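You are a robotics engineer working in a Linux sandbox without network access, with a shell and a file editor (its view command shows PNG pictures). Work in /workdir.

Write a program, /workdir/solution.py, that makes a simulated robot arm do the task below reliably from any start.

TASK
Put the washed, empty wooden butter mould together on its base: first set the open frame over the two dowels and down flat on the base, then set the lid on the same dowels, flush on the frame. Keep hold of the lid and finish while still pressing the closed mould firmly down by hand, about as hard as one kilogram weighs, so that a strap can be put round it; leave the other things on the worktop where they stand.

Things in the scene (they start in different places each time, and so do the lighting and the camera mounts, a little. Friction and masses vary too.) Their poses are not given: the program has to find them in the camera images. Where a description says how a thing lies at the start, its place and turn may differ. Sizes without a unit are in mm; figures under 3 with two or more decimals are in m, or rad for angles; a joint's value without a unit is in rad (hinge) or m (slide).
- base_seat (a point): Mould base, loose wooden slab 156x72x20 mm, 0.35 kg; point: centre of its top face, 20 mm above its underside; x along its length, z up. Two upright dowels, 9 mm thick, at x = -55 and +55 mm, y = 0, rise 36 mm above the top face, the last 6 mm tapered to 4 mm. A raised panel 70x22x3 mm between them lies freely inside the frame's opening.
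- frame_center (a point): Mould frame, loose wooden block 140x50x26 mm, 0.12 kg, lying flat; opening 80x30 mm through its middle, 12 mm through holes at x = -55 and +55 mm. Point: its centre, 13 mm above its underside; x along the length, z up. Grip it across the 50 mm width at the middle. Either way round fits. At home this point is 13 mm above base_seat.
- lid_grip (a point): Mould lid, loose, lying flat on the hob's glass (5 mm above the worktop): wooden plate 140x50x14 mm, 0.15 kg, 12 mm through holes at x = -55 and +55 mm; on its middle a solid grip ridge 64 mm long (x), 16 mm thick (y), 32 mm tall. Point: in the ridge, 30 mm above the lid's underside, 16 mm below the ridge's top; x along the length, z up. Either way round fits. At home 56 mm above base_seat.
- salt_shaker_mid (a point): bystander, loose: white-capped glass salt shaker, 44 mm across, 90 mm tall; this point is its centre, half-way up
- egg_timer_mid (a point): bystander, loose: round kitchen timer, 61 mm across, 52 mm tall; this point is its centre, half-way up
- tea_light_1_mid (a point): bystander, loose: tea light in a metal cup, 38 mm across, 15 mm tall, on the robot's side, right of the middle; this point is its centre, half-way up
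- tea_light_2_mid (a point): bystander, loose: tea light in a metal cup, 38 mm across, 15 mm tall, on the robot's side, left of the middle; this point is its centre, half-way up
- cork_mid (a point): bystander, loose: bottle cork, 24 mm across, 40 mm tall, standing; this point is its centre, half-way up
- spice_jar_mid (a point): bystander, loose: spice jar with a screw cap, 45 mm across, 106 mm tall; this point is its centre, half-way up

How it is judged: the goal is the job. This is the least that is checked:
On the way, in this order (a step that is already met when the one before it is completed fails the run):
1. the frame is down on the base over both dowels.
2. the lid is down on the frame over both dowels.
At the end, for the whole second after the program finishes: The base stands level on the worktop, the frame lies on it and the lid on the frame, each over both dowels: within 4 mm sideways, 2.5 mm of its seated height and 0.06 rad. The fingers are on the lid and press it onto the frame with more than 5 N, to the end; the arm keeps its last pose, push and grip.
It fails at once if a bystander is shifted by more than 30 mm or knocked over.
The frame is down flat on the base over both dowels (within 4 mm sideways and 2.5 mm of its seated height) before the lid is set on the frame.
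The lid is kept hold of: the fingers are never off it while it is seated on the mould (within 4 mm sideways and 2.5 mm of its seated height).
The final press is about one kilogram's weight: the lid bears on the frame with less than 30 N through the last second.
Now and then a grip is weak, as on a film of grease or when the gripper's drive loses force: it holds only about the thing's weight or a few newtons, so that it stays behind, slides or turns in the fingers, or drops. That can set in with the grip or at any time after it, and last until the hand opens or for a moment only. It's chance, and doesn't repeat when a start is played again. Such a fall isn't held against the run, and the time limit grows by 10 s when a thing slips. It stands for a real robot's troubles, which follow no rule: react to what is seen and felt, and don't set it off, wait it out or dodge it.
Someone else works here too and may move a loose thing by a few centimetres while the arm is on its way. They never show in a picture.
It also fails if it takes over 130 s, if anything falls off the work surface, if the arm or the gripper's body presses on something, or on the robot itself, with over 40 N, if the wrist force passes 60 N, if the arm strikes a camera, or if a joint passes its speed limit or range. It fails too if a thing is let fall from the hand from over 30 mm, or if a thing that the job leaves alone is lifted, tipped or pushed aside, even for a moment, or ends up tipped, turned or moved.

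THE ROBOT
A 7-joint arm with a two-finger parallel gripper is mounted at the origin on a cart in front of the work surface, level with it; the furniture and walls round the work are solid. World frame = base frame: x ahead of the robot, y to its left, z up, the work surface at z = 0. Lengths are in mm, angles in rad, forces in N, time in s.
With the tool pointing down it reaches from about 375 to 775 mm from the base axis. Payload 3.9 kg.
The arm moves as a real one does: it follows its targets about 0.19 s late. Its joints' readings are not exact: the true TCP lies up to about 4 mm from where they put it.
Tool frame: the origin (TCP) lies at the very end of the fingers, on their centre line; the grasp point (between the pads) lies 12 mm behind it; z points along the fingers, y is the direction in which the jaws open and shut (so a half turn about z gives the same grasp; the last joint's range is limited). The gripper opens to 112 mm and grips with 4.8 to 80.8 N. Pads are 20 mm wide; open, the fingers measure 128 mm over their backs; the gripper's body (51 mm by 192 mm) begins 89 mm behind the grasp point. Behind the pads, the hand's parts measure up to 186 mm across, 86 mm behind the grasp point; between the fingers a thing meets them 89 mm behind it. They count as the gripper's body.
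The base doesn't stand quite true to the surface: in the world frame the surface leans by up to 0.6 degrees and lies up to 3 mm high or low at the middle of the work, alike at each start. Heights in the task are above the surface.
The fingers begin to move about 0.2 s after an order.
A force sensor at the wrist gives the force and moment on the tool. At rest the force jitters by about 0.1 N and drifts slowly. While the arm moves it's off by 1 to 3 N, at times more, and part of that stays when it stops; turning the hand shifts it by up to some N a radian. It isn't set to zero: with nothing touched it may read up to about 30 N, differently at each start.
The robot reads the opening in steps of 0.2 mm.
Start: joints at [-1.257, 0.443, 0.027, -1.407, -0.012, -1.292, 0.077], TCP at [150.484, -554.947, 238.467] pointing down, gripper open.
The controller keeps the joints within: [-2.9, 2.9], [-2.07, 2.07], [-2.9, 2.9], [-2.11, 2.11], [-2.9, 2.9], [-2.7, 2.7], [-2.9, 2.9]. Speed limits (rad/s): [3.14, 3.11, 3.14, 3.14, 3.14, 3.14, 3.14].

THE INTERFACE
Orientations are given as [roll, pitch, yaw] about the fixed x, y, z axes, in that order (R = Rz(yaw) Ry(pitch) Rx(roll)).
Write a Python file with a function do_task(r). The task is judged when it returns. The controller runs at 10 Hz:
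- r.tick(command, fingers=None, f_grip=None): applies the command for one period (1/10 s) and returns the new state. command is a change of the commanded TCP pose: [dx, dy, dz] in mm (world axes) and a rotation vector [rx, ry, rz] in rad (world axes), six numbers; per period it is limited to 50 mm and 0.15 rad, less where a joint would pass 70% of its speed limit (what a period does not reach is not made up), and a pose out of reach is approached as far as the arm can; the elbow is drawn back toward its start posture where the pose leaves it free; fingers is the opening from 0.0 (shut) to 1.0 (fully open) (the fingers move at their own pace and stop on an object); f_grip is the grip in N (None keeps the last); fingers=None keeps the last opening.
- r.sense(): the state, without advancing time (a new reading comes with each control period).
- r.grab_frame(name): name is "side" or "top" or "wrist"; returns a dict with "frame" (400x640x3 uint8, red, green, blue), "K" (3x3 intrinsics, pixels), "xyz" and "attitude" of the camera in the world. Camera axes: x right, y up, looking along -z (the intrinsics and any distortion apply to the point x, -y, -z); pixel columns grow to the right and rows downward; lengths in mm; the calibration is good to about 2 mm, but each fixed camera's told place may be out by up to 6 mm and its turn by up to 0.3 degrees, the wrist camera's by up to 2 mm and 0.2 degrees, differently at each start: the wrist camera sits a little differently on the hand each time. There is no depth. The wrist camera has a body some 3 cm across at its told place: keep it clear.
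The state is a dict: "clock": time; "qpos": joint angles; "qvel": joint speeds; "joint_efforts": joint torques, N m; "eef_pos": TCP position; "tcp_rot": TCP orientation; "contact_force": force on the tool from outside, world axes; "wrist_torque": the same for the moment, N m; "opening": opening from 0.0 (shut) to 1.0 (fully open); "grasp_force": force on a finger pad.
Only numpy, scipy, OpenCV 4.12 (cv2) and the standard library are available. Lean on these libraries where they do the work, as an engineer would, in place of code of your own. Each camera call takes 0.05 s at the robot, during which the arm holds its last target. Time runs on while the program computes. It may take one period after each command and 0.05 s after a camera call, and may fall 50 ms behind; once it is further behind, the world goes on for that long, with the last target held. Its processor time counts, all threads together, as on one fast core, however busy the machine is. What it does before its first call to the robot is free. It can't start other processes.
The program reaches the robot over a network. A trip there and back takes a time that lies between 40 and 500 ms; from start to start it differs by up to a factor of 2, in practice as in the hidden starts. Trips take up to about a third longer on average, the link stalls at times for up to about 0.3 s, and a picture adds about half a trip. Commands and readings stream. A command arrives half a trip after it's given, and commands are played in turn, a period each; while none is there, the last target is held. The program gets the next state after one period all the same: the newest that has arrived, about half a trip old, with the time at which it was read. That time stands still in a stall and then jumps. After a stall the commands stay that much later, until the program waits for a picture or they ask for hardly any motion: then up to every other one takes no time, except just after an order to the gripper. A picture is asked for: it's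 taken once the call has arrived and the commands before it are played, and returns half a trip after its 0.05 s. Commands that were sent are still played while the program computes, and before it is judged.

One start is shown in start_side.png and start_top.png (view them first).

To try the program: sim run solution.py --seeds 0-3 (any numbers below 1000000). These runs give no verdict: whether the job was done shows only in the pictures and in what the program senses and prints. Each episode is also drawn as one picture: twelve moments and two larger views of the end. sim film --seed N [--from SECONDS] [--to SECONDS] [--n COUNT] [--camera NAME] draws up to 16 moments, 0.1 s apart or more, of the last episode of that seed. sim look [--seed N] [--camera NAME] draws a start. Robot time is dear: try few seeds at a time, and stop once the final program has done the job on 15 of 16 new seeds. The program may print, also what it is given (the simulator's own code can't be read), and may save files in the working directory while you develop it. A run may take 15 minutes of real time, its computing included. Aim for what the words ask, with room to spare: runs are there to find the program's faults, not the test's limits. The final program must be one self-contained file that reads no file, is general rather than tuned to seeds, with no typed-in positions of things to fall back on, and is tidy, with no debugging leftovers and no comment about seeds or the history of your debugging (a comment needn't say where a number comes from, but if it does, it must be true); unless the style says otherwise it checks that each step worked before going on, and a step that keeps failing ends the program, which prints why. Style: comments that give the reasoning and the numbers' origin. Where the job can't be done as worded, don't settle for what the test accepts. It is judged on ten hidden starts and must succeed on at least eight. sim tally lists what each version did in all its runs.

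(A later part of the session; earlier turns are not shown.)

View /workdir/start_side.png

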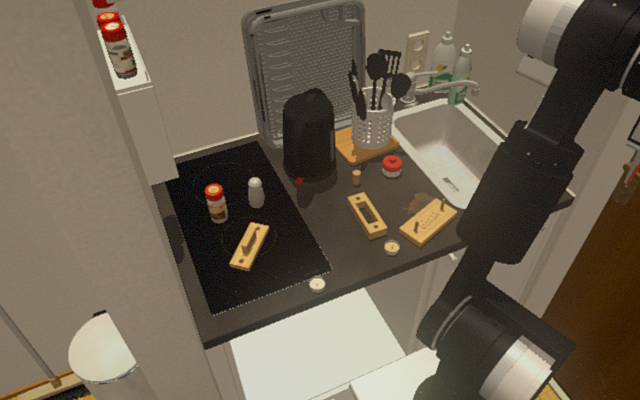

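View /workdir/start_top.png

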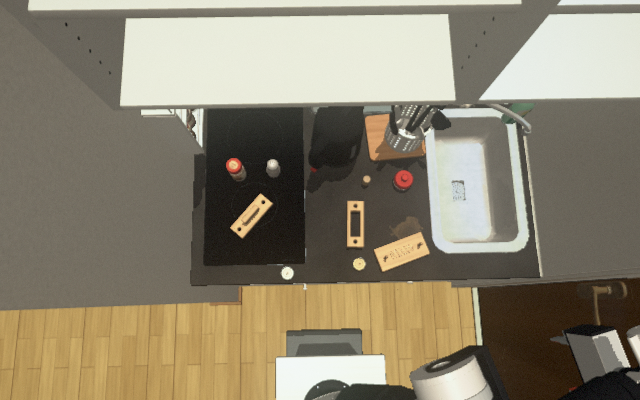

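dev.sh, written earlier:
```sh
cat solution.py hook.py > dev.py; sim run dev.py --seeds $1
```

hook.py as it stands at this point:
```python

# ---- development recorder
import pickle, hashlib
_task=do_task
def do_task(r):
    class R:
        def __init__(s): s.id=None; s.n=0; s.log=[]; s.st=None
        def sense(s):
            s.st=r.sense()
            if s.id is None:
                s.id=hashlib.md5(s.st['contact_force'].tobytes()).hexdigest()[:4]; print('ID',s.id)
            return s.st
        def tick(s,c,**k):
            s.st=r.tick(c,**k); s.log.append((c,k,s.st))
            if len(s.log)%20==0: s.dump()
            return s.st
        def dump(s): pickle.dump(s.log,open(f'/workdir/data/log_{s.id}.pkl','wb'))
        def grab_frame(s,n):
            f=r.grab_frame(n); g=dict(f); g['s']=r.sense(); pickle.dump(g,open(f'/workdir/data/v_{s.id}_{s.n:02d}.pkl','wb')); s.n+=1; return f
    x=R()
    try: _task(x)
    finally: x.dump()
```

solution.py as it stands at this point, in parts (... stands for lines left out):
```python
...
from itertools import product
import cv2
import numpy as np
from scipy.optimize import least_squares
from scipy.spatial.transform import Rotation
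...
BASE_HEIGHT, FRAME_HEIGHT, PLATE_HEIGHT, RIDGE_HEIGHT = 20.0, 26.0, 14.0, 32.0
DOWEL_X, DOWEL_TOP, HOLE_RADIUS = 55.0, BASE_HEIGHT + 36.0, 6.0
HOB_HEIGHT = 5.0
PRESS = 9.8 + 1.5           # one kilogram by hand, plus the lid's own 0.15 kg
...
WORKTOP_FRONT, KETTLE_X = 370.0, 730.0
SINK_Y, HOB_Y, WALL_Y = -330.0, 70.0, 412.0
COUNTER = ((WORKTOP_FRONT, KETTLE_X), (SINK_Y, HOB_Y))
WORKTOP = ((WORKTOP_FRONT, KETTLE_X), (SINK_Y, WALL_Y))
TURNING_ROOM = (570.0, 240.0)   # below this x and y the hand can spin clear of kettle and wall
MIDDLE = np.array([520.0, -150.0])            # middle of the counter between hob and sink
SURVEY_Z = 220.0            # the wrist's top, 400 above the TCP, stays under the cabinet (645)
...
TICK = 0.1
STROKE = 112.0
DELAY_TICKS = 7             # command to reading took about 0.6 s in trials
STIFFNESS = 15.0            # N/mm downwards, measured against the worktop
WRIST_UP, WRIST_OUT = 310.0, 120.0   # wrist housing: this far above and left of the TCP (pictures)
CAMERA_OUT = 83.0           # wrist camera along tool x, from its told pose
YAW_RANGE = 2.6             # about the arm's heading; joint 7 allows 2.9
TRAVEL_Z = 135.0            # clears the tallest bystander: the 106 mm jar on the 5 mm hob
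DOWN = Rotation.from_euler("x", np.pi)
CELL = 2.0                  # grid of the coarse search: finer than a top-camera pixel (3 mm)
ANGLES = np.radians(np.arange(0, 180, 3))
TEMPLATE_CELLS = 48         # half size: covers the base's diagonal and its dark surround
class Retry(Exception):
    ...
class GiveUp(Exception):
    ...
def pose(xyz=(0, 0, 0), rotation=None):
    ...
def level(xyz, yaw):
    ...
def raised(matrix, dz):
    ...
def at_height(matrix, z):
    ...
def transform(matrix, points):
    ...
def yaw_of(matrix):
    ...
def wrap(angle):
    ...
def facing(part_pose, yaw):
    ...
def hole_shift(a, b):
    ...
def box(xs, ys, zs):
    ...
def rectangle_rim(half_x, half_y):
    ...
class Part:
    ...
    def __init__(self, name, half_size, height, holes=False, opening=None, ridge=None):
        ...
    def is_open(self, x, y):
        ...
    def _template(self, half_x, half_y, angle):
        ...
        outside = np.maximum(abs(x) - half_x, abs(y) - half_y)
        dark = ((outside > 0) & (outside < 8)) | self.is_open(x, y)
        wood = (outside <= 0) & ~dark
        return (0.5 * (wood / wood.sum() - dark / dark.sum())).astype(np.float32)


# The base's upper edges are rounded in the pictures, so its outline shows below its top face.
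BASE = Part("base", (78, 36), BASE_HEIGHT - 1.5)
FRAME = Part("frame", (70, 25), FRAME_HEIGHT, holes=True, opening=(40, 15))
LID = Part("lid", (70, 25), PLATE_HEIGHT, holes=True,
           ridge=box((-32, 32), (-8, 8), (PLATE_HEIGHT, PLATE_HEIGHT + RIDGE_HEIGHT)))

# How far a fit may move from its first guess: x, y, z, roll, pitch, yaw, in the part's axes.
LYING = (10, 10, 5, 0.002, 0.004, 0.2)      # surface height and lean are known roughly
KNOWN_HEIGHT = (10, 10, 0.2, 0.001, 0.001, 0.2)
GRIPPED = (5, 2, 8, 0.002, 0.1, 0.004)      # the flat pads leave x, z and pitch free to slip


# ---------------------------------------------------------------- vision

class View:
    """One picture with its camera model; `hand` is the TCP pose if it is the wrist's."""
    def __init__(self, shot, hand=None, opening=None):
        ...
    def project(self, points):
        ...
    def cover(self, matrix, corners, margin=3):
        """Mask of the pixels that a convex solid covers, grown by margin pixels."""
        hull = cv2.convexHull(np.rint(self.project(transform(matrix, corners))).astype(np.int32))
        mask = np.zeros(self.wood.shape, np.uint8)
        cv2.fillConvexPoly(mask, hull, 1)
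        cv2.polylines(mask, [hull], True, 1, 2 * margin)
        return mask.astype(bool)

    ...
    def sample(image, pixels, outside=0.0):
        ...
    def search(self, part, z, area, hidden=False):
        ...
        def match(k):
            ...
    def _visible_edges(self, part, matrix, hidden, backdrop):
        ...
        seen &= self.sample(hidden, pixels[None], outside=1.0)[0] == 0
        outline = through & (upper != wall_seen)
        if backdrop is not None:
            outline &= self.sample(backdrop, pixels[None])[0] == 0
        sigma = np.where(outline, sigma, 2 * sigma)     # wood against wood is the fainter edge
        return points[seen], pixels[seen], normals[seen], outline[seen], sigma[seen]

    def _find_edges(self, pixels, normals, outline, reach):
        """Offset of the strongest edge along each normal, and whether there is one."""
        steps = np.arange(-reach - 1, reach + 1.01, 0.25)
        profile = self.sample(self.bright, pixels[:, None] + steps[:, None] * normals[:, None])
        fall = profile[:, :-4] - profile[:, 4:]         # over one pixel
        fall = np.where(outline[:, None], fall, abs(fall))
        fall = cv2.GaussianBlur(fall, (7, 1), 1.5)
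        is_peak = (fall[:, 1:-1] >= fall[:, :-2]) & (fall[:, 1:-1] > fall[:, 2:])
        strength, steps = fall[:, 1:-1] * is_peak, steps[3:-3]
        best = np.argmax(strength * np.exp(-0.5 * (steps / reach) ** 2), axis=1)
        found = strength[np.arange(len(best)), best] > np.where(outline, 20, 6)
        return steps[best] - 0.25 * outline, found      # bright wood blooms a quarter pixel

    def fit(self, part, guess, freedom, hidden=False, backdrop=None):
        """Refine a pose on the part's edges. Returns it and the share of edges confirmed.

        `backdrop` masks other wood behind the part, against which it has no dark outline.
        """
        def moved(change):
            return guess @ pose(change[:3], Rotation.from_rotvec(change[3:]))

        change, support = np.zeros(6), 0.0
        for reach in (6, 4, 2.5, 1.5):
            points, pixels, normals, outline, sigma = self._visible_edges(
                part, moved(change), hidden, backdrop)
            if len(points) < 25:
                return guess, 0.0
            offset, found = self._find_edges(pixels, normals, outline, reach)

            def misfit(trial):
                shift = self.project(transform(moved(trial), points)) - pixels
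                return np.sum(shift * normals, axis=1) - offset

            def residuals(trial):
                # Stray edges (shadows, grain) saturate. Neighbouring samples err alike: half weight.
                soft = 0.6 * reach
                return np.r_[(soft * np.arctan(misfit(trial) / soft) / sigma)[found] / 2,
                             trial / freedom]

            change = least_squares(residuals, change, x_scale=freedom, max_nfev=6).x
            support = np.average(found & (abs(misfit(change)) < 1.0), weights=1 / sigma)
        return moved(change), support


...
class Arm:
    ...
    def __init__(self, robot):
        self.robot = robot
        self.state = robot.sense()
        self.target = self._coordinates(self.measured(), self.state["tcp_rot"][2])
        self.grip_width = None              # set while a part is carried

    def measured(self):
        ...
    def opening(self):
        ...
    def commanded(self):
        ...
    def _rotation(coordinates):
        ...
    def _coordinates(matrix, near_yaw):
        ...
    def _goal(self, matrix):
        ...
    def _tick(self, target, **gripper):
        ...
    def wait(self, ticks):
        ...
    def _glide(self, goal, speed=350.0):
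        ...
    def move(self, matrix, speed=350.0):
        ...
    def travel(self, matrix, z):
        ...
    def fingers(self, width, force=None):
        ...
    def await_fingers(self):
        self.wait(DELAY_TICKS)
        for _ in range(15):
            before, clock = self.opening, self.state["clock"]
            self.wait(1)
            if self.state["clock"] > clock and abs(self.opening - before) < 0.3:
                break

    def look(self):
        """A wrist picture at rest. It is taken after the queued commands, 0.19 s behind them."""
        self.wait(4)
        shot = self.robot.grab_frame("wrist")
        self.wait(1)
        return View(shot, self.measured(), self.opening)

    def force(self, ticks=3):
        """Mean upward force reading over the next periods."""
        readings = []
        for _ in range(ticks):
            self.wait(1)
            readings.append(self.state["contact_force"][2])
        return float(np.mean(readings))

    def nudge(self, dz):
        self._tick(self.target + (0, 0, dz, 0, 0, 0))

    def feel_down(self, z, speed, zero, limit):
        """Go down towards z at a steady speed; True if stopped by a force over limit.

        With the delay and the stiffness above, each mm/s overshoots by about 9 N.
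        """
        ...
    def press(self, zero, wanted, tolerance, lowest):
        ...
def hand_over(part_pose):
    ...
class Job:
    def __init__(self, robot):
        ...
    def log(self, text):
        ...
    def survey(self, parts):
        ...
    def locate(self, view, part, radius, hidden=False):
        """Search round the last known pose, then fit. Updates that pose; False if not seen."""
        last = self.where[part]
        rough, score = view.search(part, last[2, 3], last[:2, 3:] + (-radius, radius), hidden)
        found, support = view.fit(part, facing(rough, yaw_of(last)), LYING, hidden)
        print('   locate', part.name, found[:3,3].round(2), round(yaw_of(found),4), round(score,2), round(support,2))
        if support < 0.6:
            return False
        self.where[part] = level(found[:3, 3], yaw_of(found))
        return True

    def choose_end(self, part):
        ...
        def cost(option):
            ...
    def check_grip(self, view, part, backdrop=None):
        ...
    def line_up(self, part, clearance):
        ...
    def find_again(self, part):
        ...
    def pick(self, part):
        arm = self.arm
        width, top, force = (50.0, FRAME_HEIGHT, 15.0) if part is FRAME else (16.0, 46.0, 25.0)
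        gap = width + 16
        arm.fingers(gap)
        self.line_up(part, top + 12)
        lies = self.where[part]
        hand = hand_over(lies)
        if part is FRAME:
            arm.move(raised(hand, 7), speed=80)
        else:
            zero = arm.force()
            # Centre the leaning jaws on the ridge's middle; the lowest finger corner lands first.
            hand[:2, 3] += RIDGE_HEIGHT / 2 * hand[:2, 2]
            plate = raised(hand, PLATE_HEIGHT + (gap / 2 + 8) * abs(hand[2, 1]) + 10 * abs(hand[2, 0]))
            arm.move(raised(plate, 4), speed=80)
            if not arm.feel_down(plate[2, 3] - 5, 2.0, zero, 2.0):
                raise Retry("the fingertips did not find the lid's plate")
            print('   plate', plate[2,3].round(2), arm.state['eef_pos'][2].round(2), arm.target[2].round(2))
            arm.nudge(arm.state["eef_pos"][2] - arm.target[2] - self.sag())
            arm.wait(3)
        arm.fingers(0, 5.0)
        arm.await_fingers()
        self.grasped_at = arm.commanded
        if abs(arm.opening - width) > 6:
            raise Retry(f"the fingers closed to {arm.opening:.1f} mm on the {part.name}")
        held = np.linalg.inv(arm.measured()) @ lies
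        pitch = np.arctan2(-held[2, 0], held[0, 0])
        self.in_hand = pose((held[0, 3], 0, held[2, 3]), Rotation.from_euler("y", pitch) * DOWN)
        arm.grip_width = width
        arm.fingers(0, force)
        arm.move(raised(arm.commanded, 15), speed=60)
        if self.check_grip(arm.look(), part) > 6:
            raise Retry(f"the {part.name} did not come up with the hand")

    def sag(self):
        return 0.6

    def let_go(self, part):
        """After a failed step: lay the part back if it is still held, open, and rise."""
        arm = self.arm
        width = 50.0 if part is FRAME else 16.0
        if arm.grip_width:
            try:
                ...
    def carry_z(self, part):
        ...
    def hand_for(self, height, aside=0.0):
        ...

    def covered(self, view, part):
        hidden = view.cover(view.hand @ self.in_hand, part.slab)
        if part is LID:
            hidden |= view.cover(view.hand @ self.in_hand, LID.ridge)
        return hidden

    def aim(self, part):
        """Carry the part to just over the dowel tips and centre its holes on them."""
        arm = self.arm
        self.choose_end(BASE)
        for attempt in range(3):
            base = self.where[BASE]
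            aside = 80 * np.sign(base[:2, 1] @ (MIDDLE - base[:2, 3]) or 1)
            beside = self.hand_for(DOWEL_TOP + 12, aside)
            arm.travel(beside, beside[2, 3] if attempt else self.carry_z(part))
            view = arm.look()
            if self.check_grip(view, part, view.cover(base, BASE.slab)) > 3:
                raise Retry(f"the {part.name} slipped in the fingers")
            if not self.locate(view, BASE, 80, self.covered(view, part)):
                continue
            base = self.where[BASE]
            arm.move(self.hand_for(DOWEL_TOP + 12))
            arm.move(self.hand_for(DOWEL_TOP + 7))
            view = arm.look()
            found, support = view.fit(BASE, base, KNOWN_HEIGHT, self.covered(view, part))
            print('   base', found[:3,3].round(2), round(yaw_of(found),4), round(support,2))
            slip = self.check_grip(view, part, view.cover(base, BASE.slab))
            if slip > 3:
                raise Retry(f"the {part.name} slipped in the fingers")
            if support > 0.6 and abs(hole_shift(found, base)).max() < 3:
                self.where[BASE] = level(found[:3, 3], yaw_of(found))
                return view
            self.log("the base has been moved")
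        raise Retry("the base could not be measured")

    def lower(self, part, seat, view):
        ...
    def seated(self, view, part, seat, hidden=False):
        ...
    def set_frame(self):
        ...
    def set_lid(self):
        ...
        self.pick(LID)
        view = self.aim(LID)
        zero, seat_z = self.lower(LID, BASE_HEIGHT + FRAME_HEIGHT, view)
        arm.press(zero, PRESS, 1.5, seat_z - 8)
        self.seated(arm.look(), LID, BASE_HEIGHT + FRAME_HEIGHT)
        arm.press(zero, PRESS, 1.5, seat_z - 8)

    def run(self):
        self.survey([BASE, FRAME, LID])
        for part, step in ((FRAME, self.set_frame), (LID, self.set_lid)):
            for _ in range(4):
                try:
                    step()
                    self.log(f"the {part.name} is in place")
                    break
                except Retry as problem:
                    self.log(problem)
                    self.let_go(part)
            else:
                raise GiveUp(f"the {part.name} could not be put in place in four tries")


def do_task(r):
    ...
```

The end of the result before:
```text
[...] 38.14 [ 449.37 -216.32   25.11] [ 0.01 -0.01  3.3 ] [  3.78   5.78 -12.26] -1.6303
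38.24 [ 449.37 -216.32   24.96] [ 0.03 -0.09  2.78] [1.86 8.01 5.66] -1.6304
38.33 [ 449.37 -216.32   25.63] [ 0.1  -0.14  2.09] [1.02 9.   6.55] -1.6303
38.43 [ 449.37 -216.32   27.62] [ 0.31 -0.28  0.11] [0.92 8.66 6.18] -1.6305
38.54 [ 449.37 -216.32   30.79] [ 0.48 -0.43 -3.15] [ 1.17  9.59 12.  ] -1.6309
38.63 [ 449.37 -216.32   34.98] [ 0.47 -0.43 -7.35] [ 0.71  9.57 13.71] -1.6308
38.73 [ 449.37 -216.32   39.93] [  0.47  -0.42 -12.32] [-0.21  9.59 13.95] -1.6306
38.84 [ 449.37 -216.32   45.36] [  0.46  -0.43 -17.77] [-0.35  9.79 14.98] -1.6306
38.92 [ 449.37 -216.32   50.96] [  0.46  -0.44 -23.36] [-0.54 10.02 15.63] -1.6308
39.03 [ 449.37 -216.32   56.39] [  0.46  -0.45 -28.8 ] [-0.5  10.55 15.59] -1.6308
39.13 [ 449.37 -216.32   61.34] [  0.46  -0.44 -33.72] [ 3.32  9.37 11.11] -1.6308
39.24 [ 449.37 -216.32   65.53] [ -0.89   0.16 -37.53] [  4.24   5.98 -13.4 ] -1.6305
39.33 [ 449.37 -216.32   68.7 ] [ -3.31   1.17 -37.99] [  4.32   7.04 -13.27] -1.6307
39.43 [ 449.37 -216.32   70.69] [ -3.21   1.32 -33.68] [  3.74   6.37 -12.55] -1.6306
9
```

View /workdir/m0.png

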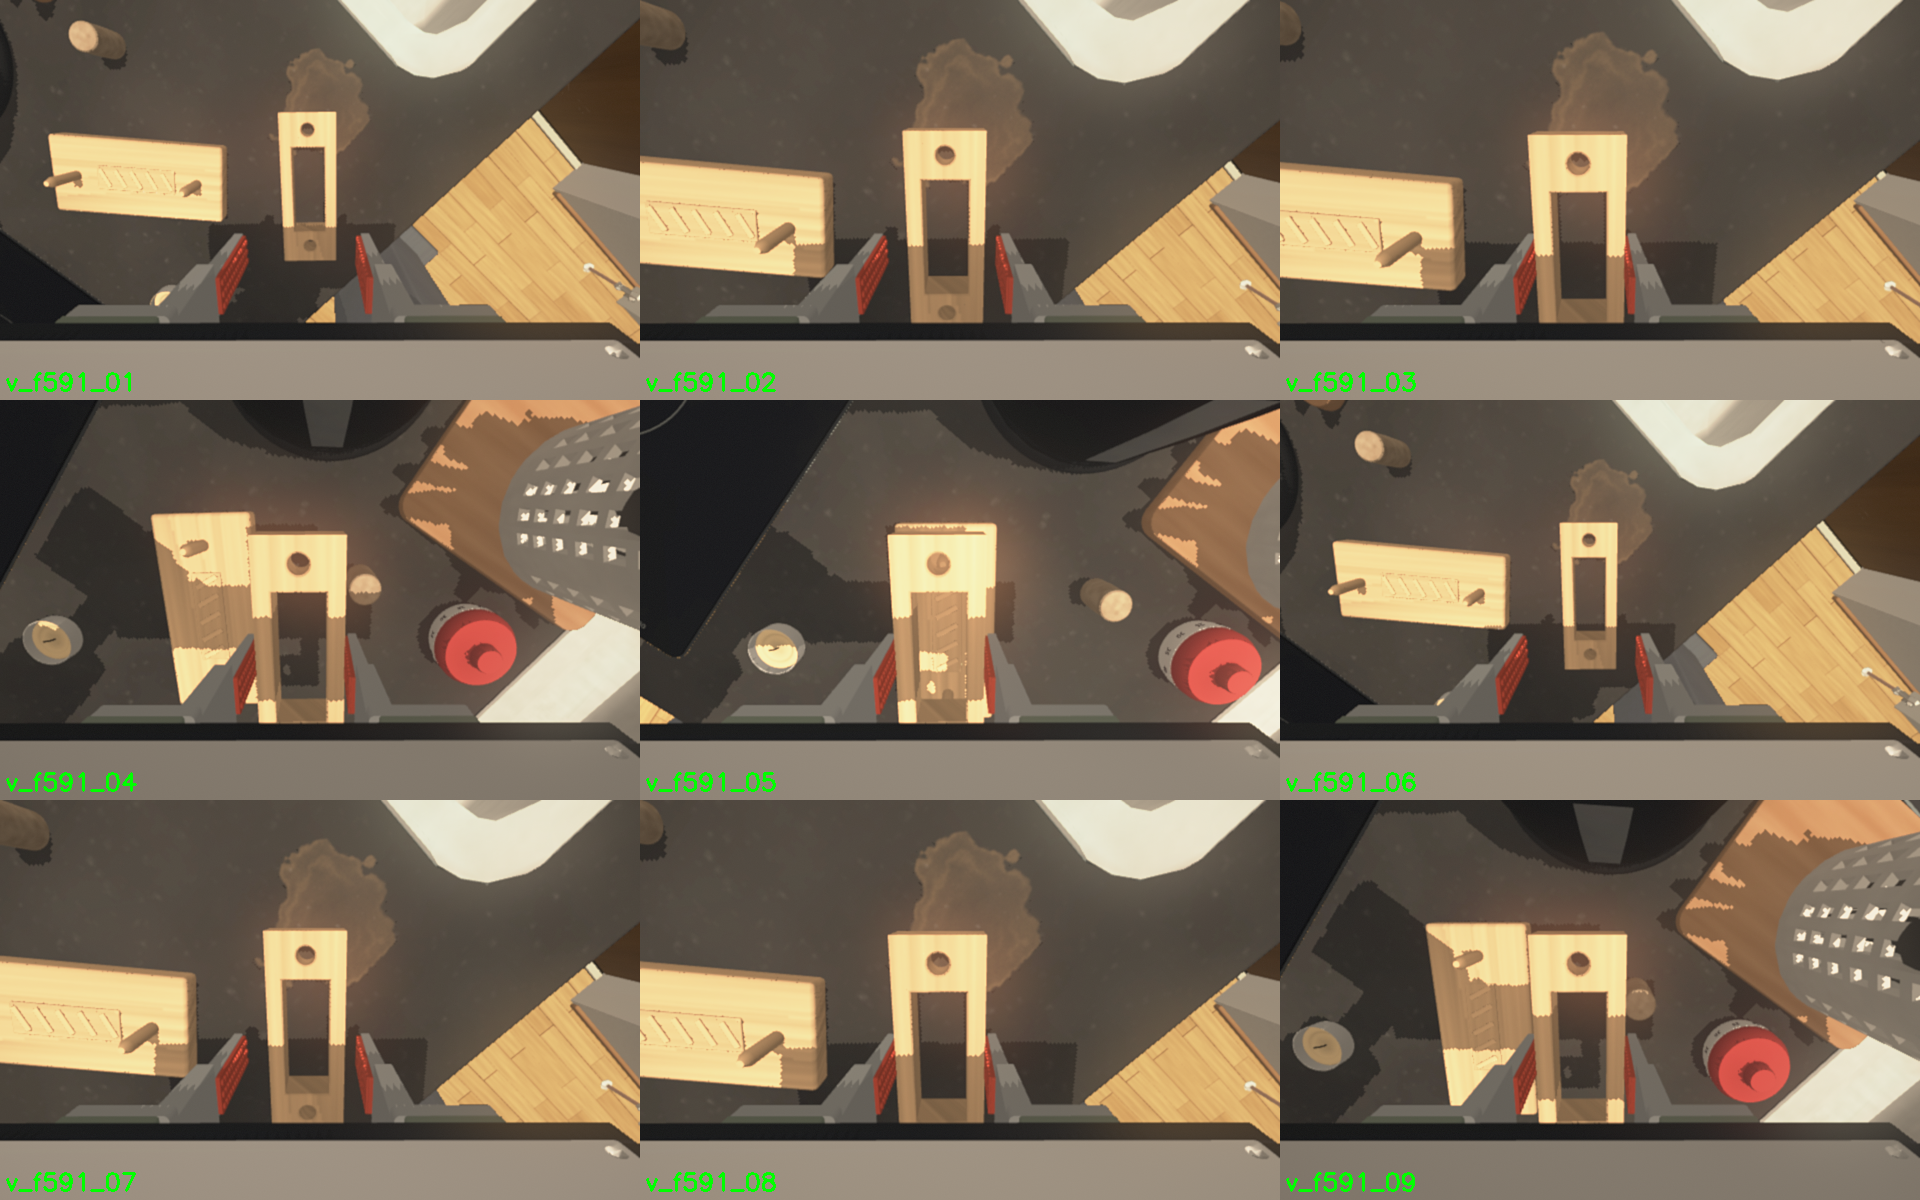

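```bash
cd /workdir; cat > t3.py <<'E'
from solution import *
import solution as S,pickle,glob,sys
np.set_printoptions(precision=2,suppress=True,linewidth=200)
f=pickle.load(open('data/e1_grip.pkl','rb'));s=f['s']
M=np.linalg.inv(pose(s['eef_pos'],Rotation.from_euler('xyz',s['tcp_rot'])))@pose(f['xyz'],Rotation.from_euler('xyz',f['attitude']))
def V(fn):
    f=pickle.load(open(f'data/{fn}.pkl','rb'));return View(f,pose(f['xyz'],Rotation.from_euler('xyz',f['attitude']))@np.linalg.inv(M),f['s']['opening']*112)
if __name__=='__main__':
 ih=pose((0,0,8),DOWN)
 for ze,ins in[(18.5,0),(17,0),(17,.2),(16,0),(16,.2),(17,.4)]:
  B=Part('b',(78-ins,36-ins),ze);print(ze,ins)
  for grp in [[('e1_kettle',0),('e1_b90',1),('e1_b40',1),('e1_b0',1)],[('v_4bae_08',1),('v_4bae_09',1)],[('v_f591_09',1),('v_f591_10',1)]]:
    m=None
    for fn,h in grp:
        v=V(fn);hid=v.cover(v.hand@ih,FRAME.slab,5) if h else False
        if m is None: m,_=v.search(B,0,COUNTER,hid)
        m,su=v.fit(B,m,LYING,hid);m,su=v.fit(B,m,LYING,hid)
        o=''
        if h and ze==18.5:
            g,s2=v.fit(FRAME,v.hand@ih,GRIPPED,backdrop=v.cover(m,B.slab));g=np.linalg.inv(v.hand)@g;o=(g[:3,3],round(g[2,0],4),round(g[1,0],4),round(s2,2))
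        print('  ',fn,m[:3,3],round(yaw_of(m),4),round(su,2),o)
E
python3 t3.py
```

```text
18.5 0
   e1_kettle [ 593.81 -121.55   -4.02] 0.0029 1.0 
   e1_b90 [ 593.81 -121.32   -4.05] 0.0062 1.0 (array([-1.27, -2.21, 10.24]), np.float64(0.0005), np.float64(-0.0103), np.float64(0.94))
   e1_b40 [ 593.32 -121.68   -3.72] 0.0035 1.0 (array([-1.24, -2.14, 10.  ]), np.float64(-0.0039), np.float64(-0.0089), np.float64(0.91))
   e1_b0 [ 592.88 -122.01   -3.63] 0.003 1.0 (array([-1.15, -2.09,  9.96]), np.float64(-0.0042), np.float64(-0.0094), np.float64(0.86))
   v_4bae_08 [ 448.4  -218.2    -4.49] 1.5072 1.0 (array([-0.46, -0.35,  8.1 ]), np.float64(0.006), np.float64(0.0002), np.float64(0.92))
   v_4bae_09 [ 449.25 -217.64   -2.39] 1.5111 1.0 (array([1.69, 1.03, 2.02]), np.float64(-0.0495), np.float64(0.0054), np.float64(0.41))
   v_f591_09 [586.64 -80.76  -2.72] 0.7076 0.96 (array([-0.27, -2.25,  7.85]), np.float64(0.0012), np.float64(-0.0005), np.float64(0.98))
   v_f591_10 [588.46 -80.34  -2.65] 0.7077 1.0 (array([ 0.  , -2.14,  7.4 ]), np.float64(-0.0043), np.float64(-0.0), np.float64(0.89))
17 0
   e1_kettle [ 593.82 -121.52   -2.48] 0.003 1.0 
   e1_b90 [ 593.82 -121.32   -2.58] 0.0063 1.0 
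   e1_b40 [ 593.27 -121.67   -2.15] 0.0034 1.0 
   e1_b0 [ 592.89 -122.01   -2.05] 0.0031 1.0 
   v_4bae_08 [ 448.64 -218.25   -2.41] 1.5071 1.0 
   v_4bae_09 [ 449.3  -217.67   -1.06] 1.5105 1.0 
   v_f591_09 [591.69 -75.63  -2.41] 0.7065 0.67 
   v_f591_10 [593.26 -77.46  -1.62] 0.7217 0.2 
17 0.2
   e1_kettle [ 593.89 -121.42   -1.43] 0.003 1.0 
   e1_b90 [ 593.89 -121.4    -1.13] 0.0064 1.0 
   e1_b40 [ 593.29 -121.77   -0.77] 0.0037 1.0 
   e1_b0 [ 593.09 -122.12   -0.79] 0.0035 1.0 
   v_4bae_08 [ 448.42 -226.03   -1.26] 1.5091 0.67 
   v_4bae_09 [ 446.86 -225.95   -0.8 ] 1.5387 0.11 
   v_f591_09 [591.99 -75.99  -1.15] 0.7071 0.68 
   v_f591_10 [592.75 -76.87  -0.1 ] 0.709 0.2 
16 0
   e1_kettle [ 593.82 -121.52   -1.46] 0.0028 1.0 
   e1_b90 [ 593.82 -121.31   -1.56] 0.0062 1.0 
   e1_b40 [ 593.27 -121.67   -1.11] 0.0035 1.0 
   e1_b0 [ 592.89 -122.02   -1.09] 0.0032 1.0 
   v_4bae_08 [ 448.82 -218.3    -0.94] 1.5072 1.0 
   v_4bae_09 [ 449.22 -217.69    0.24] 1.5111 1.0 
   v_f591_09 [586.89 -80.85   0.21] 0.7079 0.96 
   v_f591_10 [588.44 -80.19  -0.04] 0.7061 1.0 
16 0.2
   e1_kettle [ 593.88 -121.42   -0.46] 0.0029 1.0 
   e1_b90 [ 593.88 -121.39   -0.15] 0.0062 1.0 
   e1_b40 [ 593.3  -121.75    0.21] 0.0033 1.0 
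   e1_b0 [ 593.11 -122.07    0.41] 0.003 1.0 
   v_4bae_08 [ 448.61 -226.04    0.18] 1.509 0.67 
   v_4bae_09 [ 448.84 -226.05    0.58] 1.5087 0.12 
   v_f591_09 [587.14 -80.79   0.85] 0.7074 0.96 
   v_f591_10 [588.63 -80.08   1.49] 0.7052 1.0 
17 0.4
   e1_kettle [ 593.96 -121.3    -0.46] 0.0029 1.0 
   e1_b90 [ 593.96 -121.48    0.32] 0.0062 1.0 
   e1_b40 [ 593.3  -121.85    0.53] 0.0037 1.0 
   e1_b0 [ 593.3  -122.13    0.62] 0.0026 1.0 
   v_4bae_08 [ 448.94 -224.06    0.16] 1.5086 0.68 
   v_4bae_09 [ 449.02 -218.12    1.66] 1.5113 1.0 
   v_f591_09 [592.3  -76.35   0.16] 0.7067 0.68 
   v_f591_10 [592.44 -76.54   1.07] 0.7014 0.22
```

```bash
cd /workdir; python3 - <<'E'
s=open('solution.py').read()
s=s.replace("BASE_HEIGHT - 1.5)","BASE_HEIGHT - 4)")
s=s.replace("GRIPPED = (5, 2, 8, 0.002, 0.1, 0.004)","GRIPPED = (5, 2, 8, 0.002, 0.1, 0.008)")
s=s.replace("def fit(self, part, guess, freedom, hidden=False, backdrop=None):","def fit(self, part, guess, freedom, hidden=False, backdrop=None, reaches=(11, 7, 4, 2.5, 1.5)):")
s=s.replace("for reach in (6, 4, 2.5, 1.5):","for reach in reaches:")
s=s.replace('''normals, outline, reach)

            def misfit''','''normals, outline, reach)
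            if reach > 3:                   # only the outline is unmistakable from afar
                found &= outline

            def misfit''')
open('solution.py','w').write(s)
E
cat > viz.py <<'E'
from t3 import *
def draw(fn,items,box=(170,90,450,330),k=3):
    v=V(fn);im=pickle.load(open(f'data/{fn}.pkl','rb'))['frame'][box[1]:box[3],box[0]:box[2],::-1]
    im=cv2.resize(im,None,fx=k,fy=k,interpolation=cv2.INTER_CUBIC)
    for part,m,hid,bd in items:
        pts,px,n,ol,sg=v._visible_edges(part,m,hid,bd);off,fd=v._find_edges(px,n,ol,1.5)
        for p,o,g in zip(px,ol,fd&(abs(off)<1)):
            cv2.circle(im,tuple(np.rint((p-box[:2]+.5)*k-.5).astype(int)),1,((0,200,0) if o else (255,0,0)) if g else (0,0,255),-1)
    return im
if __name__=='__main__':
    ims=[]
    for a,b in(('v_4bae_08','v_4bae_09'),('v_f591_09','v_f591_10')):
        v=V(a);ih=pose((0,0,8),DOWN);hid=v.cover(v.hand@ih,FRAME.slab);m,_=v.search(BASE,0,COUNTER,hid);print(m[:3,3]);m,su=v.fit(BASE,m,LYING,hid);print(m[:3,3],su)
        bd=v.cover(m,BASE.slab);g,su=v.fit(FRAME,v.hand@ih,GRIPPED,backdrop=bd);ih=np.linalg.inv(v.hand)@g;print(ih[:3,3],su)
        i1=draw(a,[(BASE,m,hid,None),(FRAME,g,False,bd)],(130,90,410,330))
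        v=V(b);bd=v.cover(m,BASE.slab);hid=v.cover(v.hand@ih,FRAME.slab)
        g,su=v.fit(FRAME,v.hand@ih,GRIPPED,backdrop=bd,reaches=(1.5,));print((np.linalg.inv(v.hand)@g)[:3,3],su)
        m,su=v.fit(BASE,m,KNOWN_HEIGHT,hid);print(m[:3,3],su)
        ims.append(np.hstack([i1,draw(b,[(BASE,m,hid,None),(FRAME,v.hand@ih,False,bd)])]))
    cv2.imwrite('m.png',np.vstack(ims))
E
python3 viz.py
```

View /workdir/m.png

```text
[ 448. -222.    0.]
[ 448.81 -218.31   -0.97] 1.0
[-0.47 -0.35  8.11] 0.9246880358475205
[-0.42 -0.35  7.83] 0.5440272722304582
[ 449.24 -217.65   -0.95] 1.0
[592. -76.   0.]
[581.48 -75.46 -14.39] 0.7268275396992755
[-0.27 -2.24  7.89] 0.9852427021086626
[ 0.05 -2.19  7.36] 0.8608791407099058
[589.15 -81.33 -14.39] 0.9606929965189438
```

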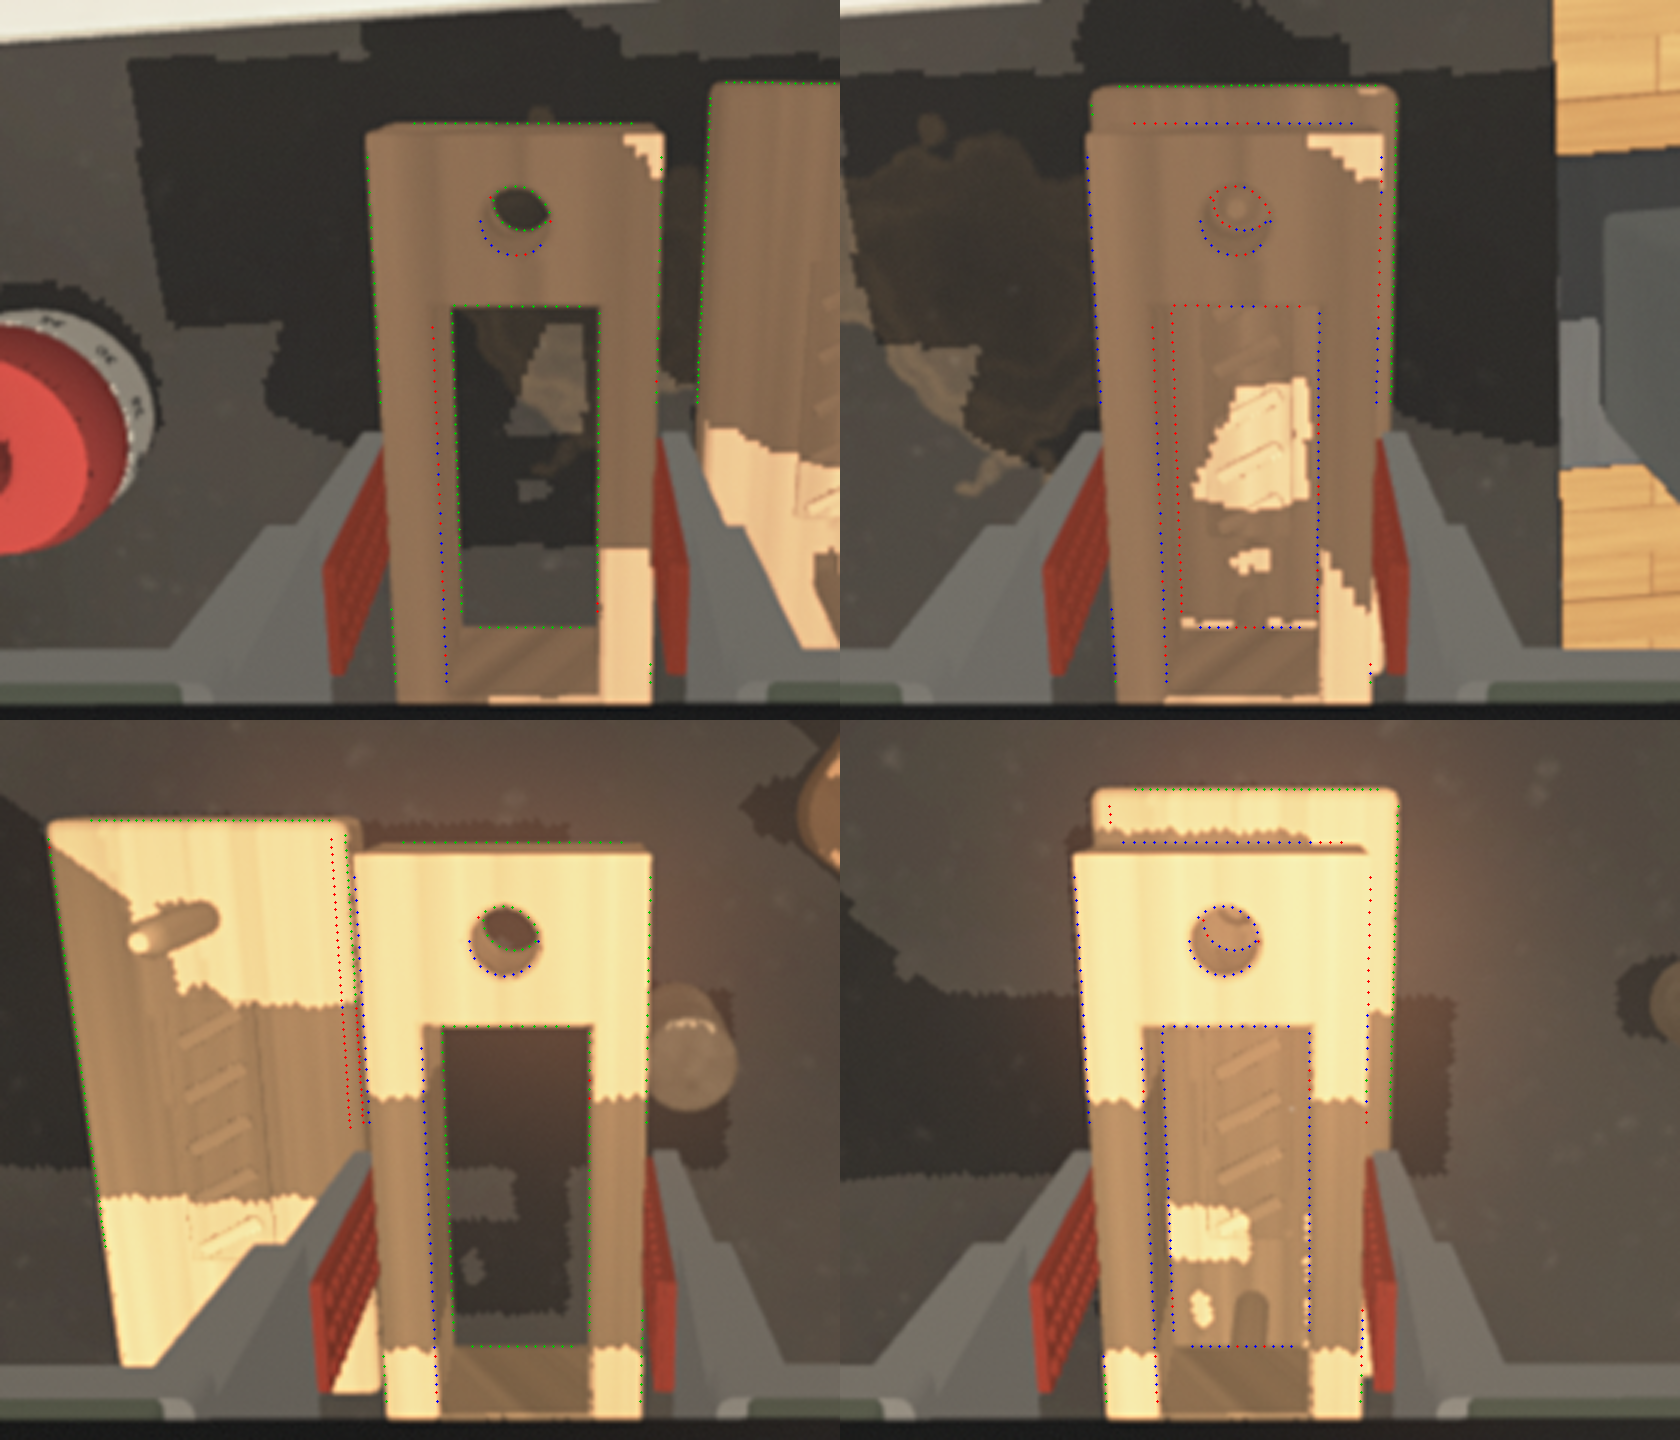

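```bash
cd /workdir; python3 - <<'E'
s=open('solution.py').read()
def rep(a,b):
    global s
    assert s.count(a)==1,a
    s=s.replace(a,b)
rep("KNOWN_HEIGHT = (10, 10, 0.2, 0.001, 0.001, 0.2)","KNOWN_HEIGHT = (10, 10, 0.05, 0.0005, 0.0005, 0.2)")
rep("""        cv2.polylines(mask, [hull], True, 1, 2 * margin)""","""        cv2.polylines(mask, [hull], True, 1, 2 * margin + 1)""")
rep("""            support = np.average(found & (abs(misfit(change)) < 1.0), weights=1 / sigma)
""","""            support = np.mean((found & (abs(misfit(change)) < 1.0))[outline])
""")
rep("            if len(points) < 25:","            if outline.sum() < 15:")
rep("        self.grip_width = None              # set","        self.mount = None                   # TCP pose in the wrist camera's frame\n        self.grip_width = None              # set")
a=s.index("    def look(self)");b=s.index("    def force(")
s=s[:a]+'''    def look(self):
        """A wrist picture, with the hand's pose at that very moment.

        The arm creeps on for a second after a move, so the hand's pose is derived from
        the camera's. The first look waits that second out to learn the mount, and to tie
        the commanded pose to the readings (the arm sags a little before it first moves).
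        """
        self.wait(3 if self.mount is not None else 15)
        shot = self.robot.grab_frame("wrist")
        self.wait(1)
        camera = pose(shot["xyz"], Rotation.from_euler("xyz", shot["attitude"]))
        if self.mount is None:
            self.mount = np.linalg.inv(camera) @ self.measured()
            print('   anchor', (self._coordinates(self.measured(), self.target[3])-self.target).round(4), np.linalg.inv(self.mount)[:3,3].round(2))
            self.target = self._coordinates(self.measured(), self.target[3])
        return View(shot, camera @ self.mount, self.opening)

'''+s[b:]
rep("found, support = view.fit(part, facing(rough, yaw_of(last)), LYING, hidden)","found, support = view.fit(part, facing(rough, yaw_of(last)),\n                                  KNOWN_HEIGHT if part is BASE else LYING, hidden)")
rep('''arm.nudge(arm.state["eef_pos"][2] - arm.target[2] - self.sag())''','''arm.nudge(arm.state["eef_pos"][2] - arm.target[2])''')
rep('''    def sag(self):
        return 0.6

''','')
a=s.index("    def aim(self");b=s.index("    def run(self")
s=s[:a]+'''    def beside(self):
        """Hand pose 95 mm to one side of the base: far enough to see it past a held part."""
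        options = [self.hand_for(DOWEL_TOP + 12, aside) for aside in (-95, 95)]
        return min(options, key=lambda hand: np.linalg.norm((hand[:2, 3] - MIDDLE) / (1, 2)))

    def aim(self, part):
        """Carry the part to just over the dowel tips and centre its holes on them."""
        arm = self.arm
        self.choose_end(BASE)
        for attempt in range(3):
            arm.travel(self.beside(), self.beside()[2, 3] if attempt else self.carry_z(part))
            view = arm.look()
            hidden = self.covered(view, part)
            if part is LID:
                hidden |= view.cover(raised(self.where[BASE], BASE_HEIGHT), FRAME.slab)
            seen = self.locate(view, BASE, 80, hidden)
            if self.check_grip(view, part, view.cover(self.where[BASE], BASE.slab)) > 8:
                raise Retry(f"the {part.name} slipped in the fingers")
            if not seen:
                continue
            base = self.where[BASE]
            arm.move(self.hand_for(DOWEL_TOP + 12))
            arm.move(self.hand_for(DOWEL_TOP + 7))
            view = arm.look()
            found, support = view.fit(BASE, base, KNOWN_HEIGHT, self.covered(view, part), reaches=(4,2.5,1.5))
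            print('   base', found[:3,3].round(2), round(yaw_of(found),4), round(support,2))
            if support > 0.6 and abs(hole_shift(found, base)).max() < 3:
                self.where[BASE] = level(found[:3, 3], yaw_of(found))
                return
            self.log("the base has been moved")
        raise Retry("the base could not be measured")

    def lower(self, part, seat):
        """Feel the part down the dowels. Returns the force reading of the free hand."""
        arm = self.arm
        arm.move(self.hand_for(DOWEL_TOP + 4))
        zero = arm.force(5)
        seat_z = self.hand_for(seat)[2, 3]
        tips_z = seat_z + DOWEL_TOP - seat
        blocked = (arm.feel_down(tips_z - 5, 5.0 if part is FRAME else 3.0, zero, 6.0)
                   or arm.feel_down(seat_z + 3, 15.0 if part is FRAME else 3.0, zero, 6.0))
        touched = blocked or arm.feel_down(seat_z - 4, 1.5, zero, 3.0)
        high = arm.state["eef_pos"][2] - seat_z
        print('   contact', blocked, touched, round(high,2), round(arm.state['clock'],2))
        if high > 3.5:
            arm.move(self.hand_for(DOWEL_TOP + 12), speed=60)
            raise Retry(f"the {part.name} caught {high:.0f} mm above its seat")
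        if touched:
            self.where[BASE] = raised(self.where[BASE], high)
        return zero, seat_z

    def seated(self, view, part, seat, hidden=False):
        """Is the part seen lying over both dowels at its seated height?"""
        base = self.where[BASE]
        home = raised(base, seat)
        found_base, base_support = view.fit(BASE, base, KNOWN_HEIGHT, view.cover(home, part.slab))
        home = raised(found_base, seat)
        found, support = view.fit(part, home, (1, 1, 2, 0.003, 0.02, 0.01),
                                  backdrop=view.cover(found_base, BASE.slab, 1), reaches=(4,2.5,1.5))
        off = hole_shift(found, home)
        print('   seated', off.round(2).tolist(), round(support,2), round(base_support,2), hole_shift(found_base,base).round(2).tolist())
        return support > 0.35 and base_support > 0.5 and abs(off).max() < 3.5

    def set_frame(self):
        arm = self.arm
        self.pick(FRAME)
        self.where[BASE] = at_height(self.where[BASE], self.where[FRAME][2, 3])
        self.aim(FRAME)
        self.lower(FRAME, BASE_HEIGHT)
        arm.nudge(0.8)
        arm.grip_width = None
        arm.fingers(66)
        arm.await_fingers()
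        arm.travel(self.beside(), self.beside()[2, 3])
        self.where[FRAME] = raised(self.where[BASE], BASE_HEIGHT)
        if not self.seated(arm.look(), FRAME, BASE_HEIGHT):
            raise GiveUp("the frame is not down on the base")

    def set_lid(self):
        arm = self.arm
        self.pick(LID)
        self.aim(LID)
        zero, seat_z = self.lower(LID, BASE_HEIGHT + FRAME_HEIGHT)
        arm.press(zero, PRESS, 1.5, seat_z - 8)
        self.seated(arm.look(), LID, BASE_HEIGHT + FRAME_HEIGHT)
        arm.press(zero, PRESS, 1.5, seat_z - 8)

'''+s[b:]
open('solution.py','w').write(s)
E
sed -i 's/^_task=do_task/_task=do_task; np.set_printoptions(suppress=True,linewidth=200)/' hook.py; rm data/v_*; bash dev.sh 0-1
```

```text
seed 0: ran (89.14 s, 0.07 s of it while the program computed)
  peaks (forces smoothed over 0.04 s; joint_speed as a share of its limit): {'wrist_N': 23.6, 'joint_speed': 0.31}
  printed:
    ID 4bae
       top base [ 448. -220.    0.] 1.52 0.77
       top frame [ 590. -100.    0.] 2.09 0.72
       top lid [648. 184.   5.] 2.51 0.76
       anchor [ 0.0252 -0.3279  0.628   0.     -0.0012 -0.0006] [  83.13   11.32 -189.86]
       locate frame [588.   -95.26   1.62] -1.0454 0.84 0.98
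       locate frame [588.   -95.42   0.64] -1.0447 0.7 1.0
       grip frame [-0.06 -0.42 21.01] [ 0.0014 -0.0019  0.0016] 0.98
      12.1 s  the frame did not come up with the hand
       locate frame [589.35 -94.83   1.08] -1.0425 0.85 0.99
       locate frame [589.28 -95.12   0.74] -1.042 0.7 1.0
       grip frame [-0.04 -0.35  7.17] [0.0003 0.0007 0.0015] 1.0
       locate base [ 449.42 -218.46    0.74] -1.6336 0.62 0.96
       grip frame [-0.07 -0.31  7.09] [0.0008 0.003  0.0018] 0.99
       base [ 449.46 -217.68    0.74] -1.632 1.0
       contact False True -0.94 35.11
       seated [[0.84, -0.31, -0.06], [0.68, -0.3, -0.37]] 0.98 1.0 [[-0.62, -0.76, -0.0], [-0.46, -0.77, -0.0]]
      39.1 s  the frame is in place
       locate lid [644.48 187.32   8.31] 2.5025 0.7 0.97
       locate lid [644.93 187.48   8.21] 2.5005 0.64 0.98
       plate 22.21 20.16 18.21
       grip lid [ 0.02 -0.35 14.01] [ 0.     -0.0236 -0.0017] 1.0
       locate base [ 446.68 -222.16   -0.2 ] 1.5097 0.26 1.0
       grip lid [-0.65 -0.46 13.27] [0.0001 0.0188 0.0008] 1.0
       base [ 447.86 -220.6    -0.2 ] 1.5108 1.0
       contact False True 1.85 70.79
       press 71.79 59.68 9.97
       press 72.4 59.68 11.78
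       seated [[0.0, 0.0, 0.0], [0.0, 0.0, 0.0]] 0.0 0.98 [[-0.09, -0.18, -0.0], [-0.1, -0.18, -0.0]]
       press 74.58 59.68 13.97
       press 75.67 59.82 18.51
       press 76.77 60.21 21.29
       press 77.88 60.74 20.26
       press 78.88 61.22 20.39
       press 80.07 61.7 20.53
       press 81.17 62.19 23.4
       press 82.27 62.84 21.91
       press 83.38 63.41 19.68
       press 84.47 63.85 19.95
       press 85.58 64.31 18.98
       press 86.67 64.72 10.69
       press 87.28 64.72 10.81
      87.3 s  the lid is in place
seed 1: ran (29.29 s, 0.09 s of it while the program computed)
  peaks (forces smoothed over 0.04 s; joint_speed as a share of its limit): {'wrist_N': 10.94, 'joint_speed': 0.25}
  printed:
    ID f591
       top base [586. -76.   0.] 0.68 0.82
       top frame [ 464. -178.    0.] 2.36 0.73
       top lid [612. 256.   5.] 1.57 0.78
       anchor [ 0.0327 -0.3052  0.6421  0.     -0.001  -0.0009] [  83.13   11.34 -189.86]
       locate frame [ 472.2  -183.56   -0.11] -0.7721 0.8 0.83
       locate frame [ 472.45 -183.94   -0.03] -0.7733 0.66 0.94
       grip frame [ 0.26 -2.15  7.04] [ 0.0011 -0.0026  0.0006] 0.98
       locate base [589.7  -80.17  -0.04] 0.7046 0.47 1.0
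       grip frame [ 0.21 -2.18  7.16] [ 0.0017 -0.0028  0.0012] 0.94
       base [588.42 -80.19  -0.04] 0.7054 1.0
       contact False True 0.89 23.79
       seated [[0.0, 0.0, 0.0], [0.0, 0.0, 0.0]] 0.0 1.0 [[1.22, 0.61, 0.0], [1.49, 0.29, 0.0]]
    Stopped: the frame is not down on the base
seed 0 drawn, picture: /workdir/pics/film_8_0.png
seed 1 drawn, picture: /workdir/pics/film_8_1.png
2 run
```

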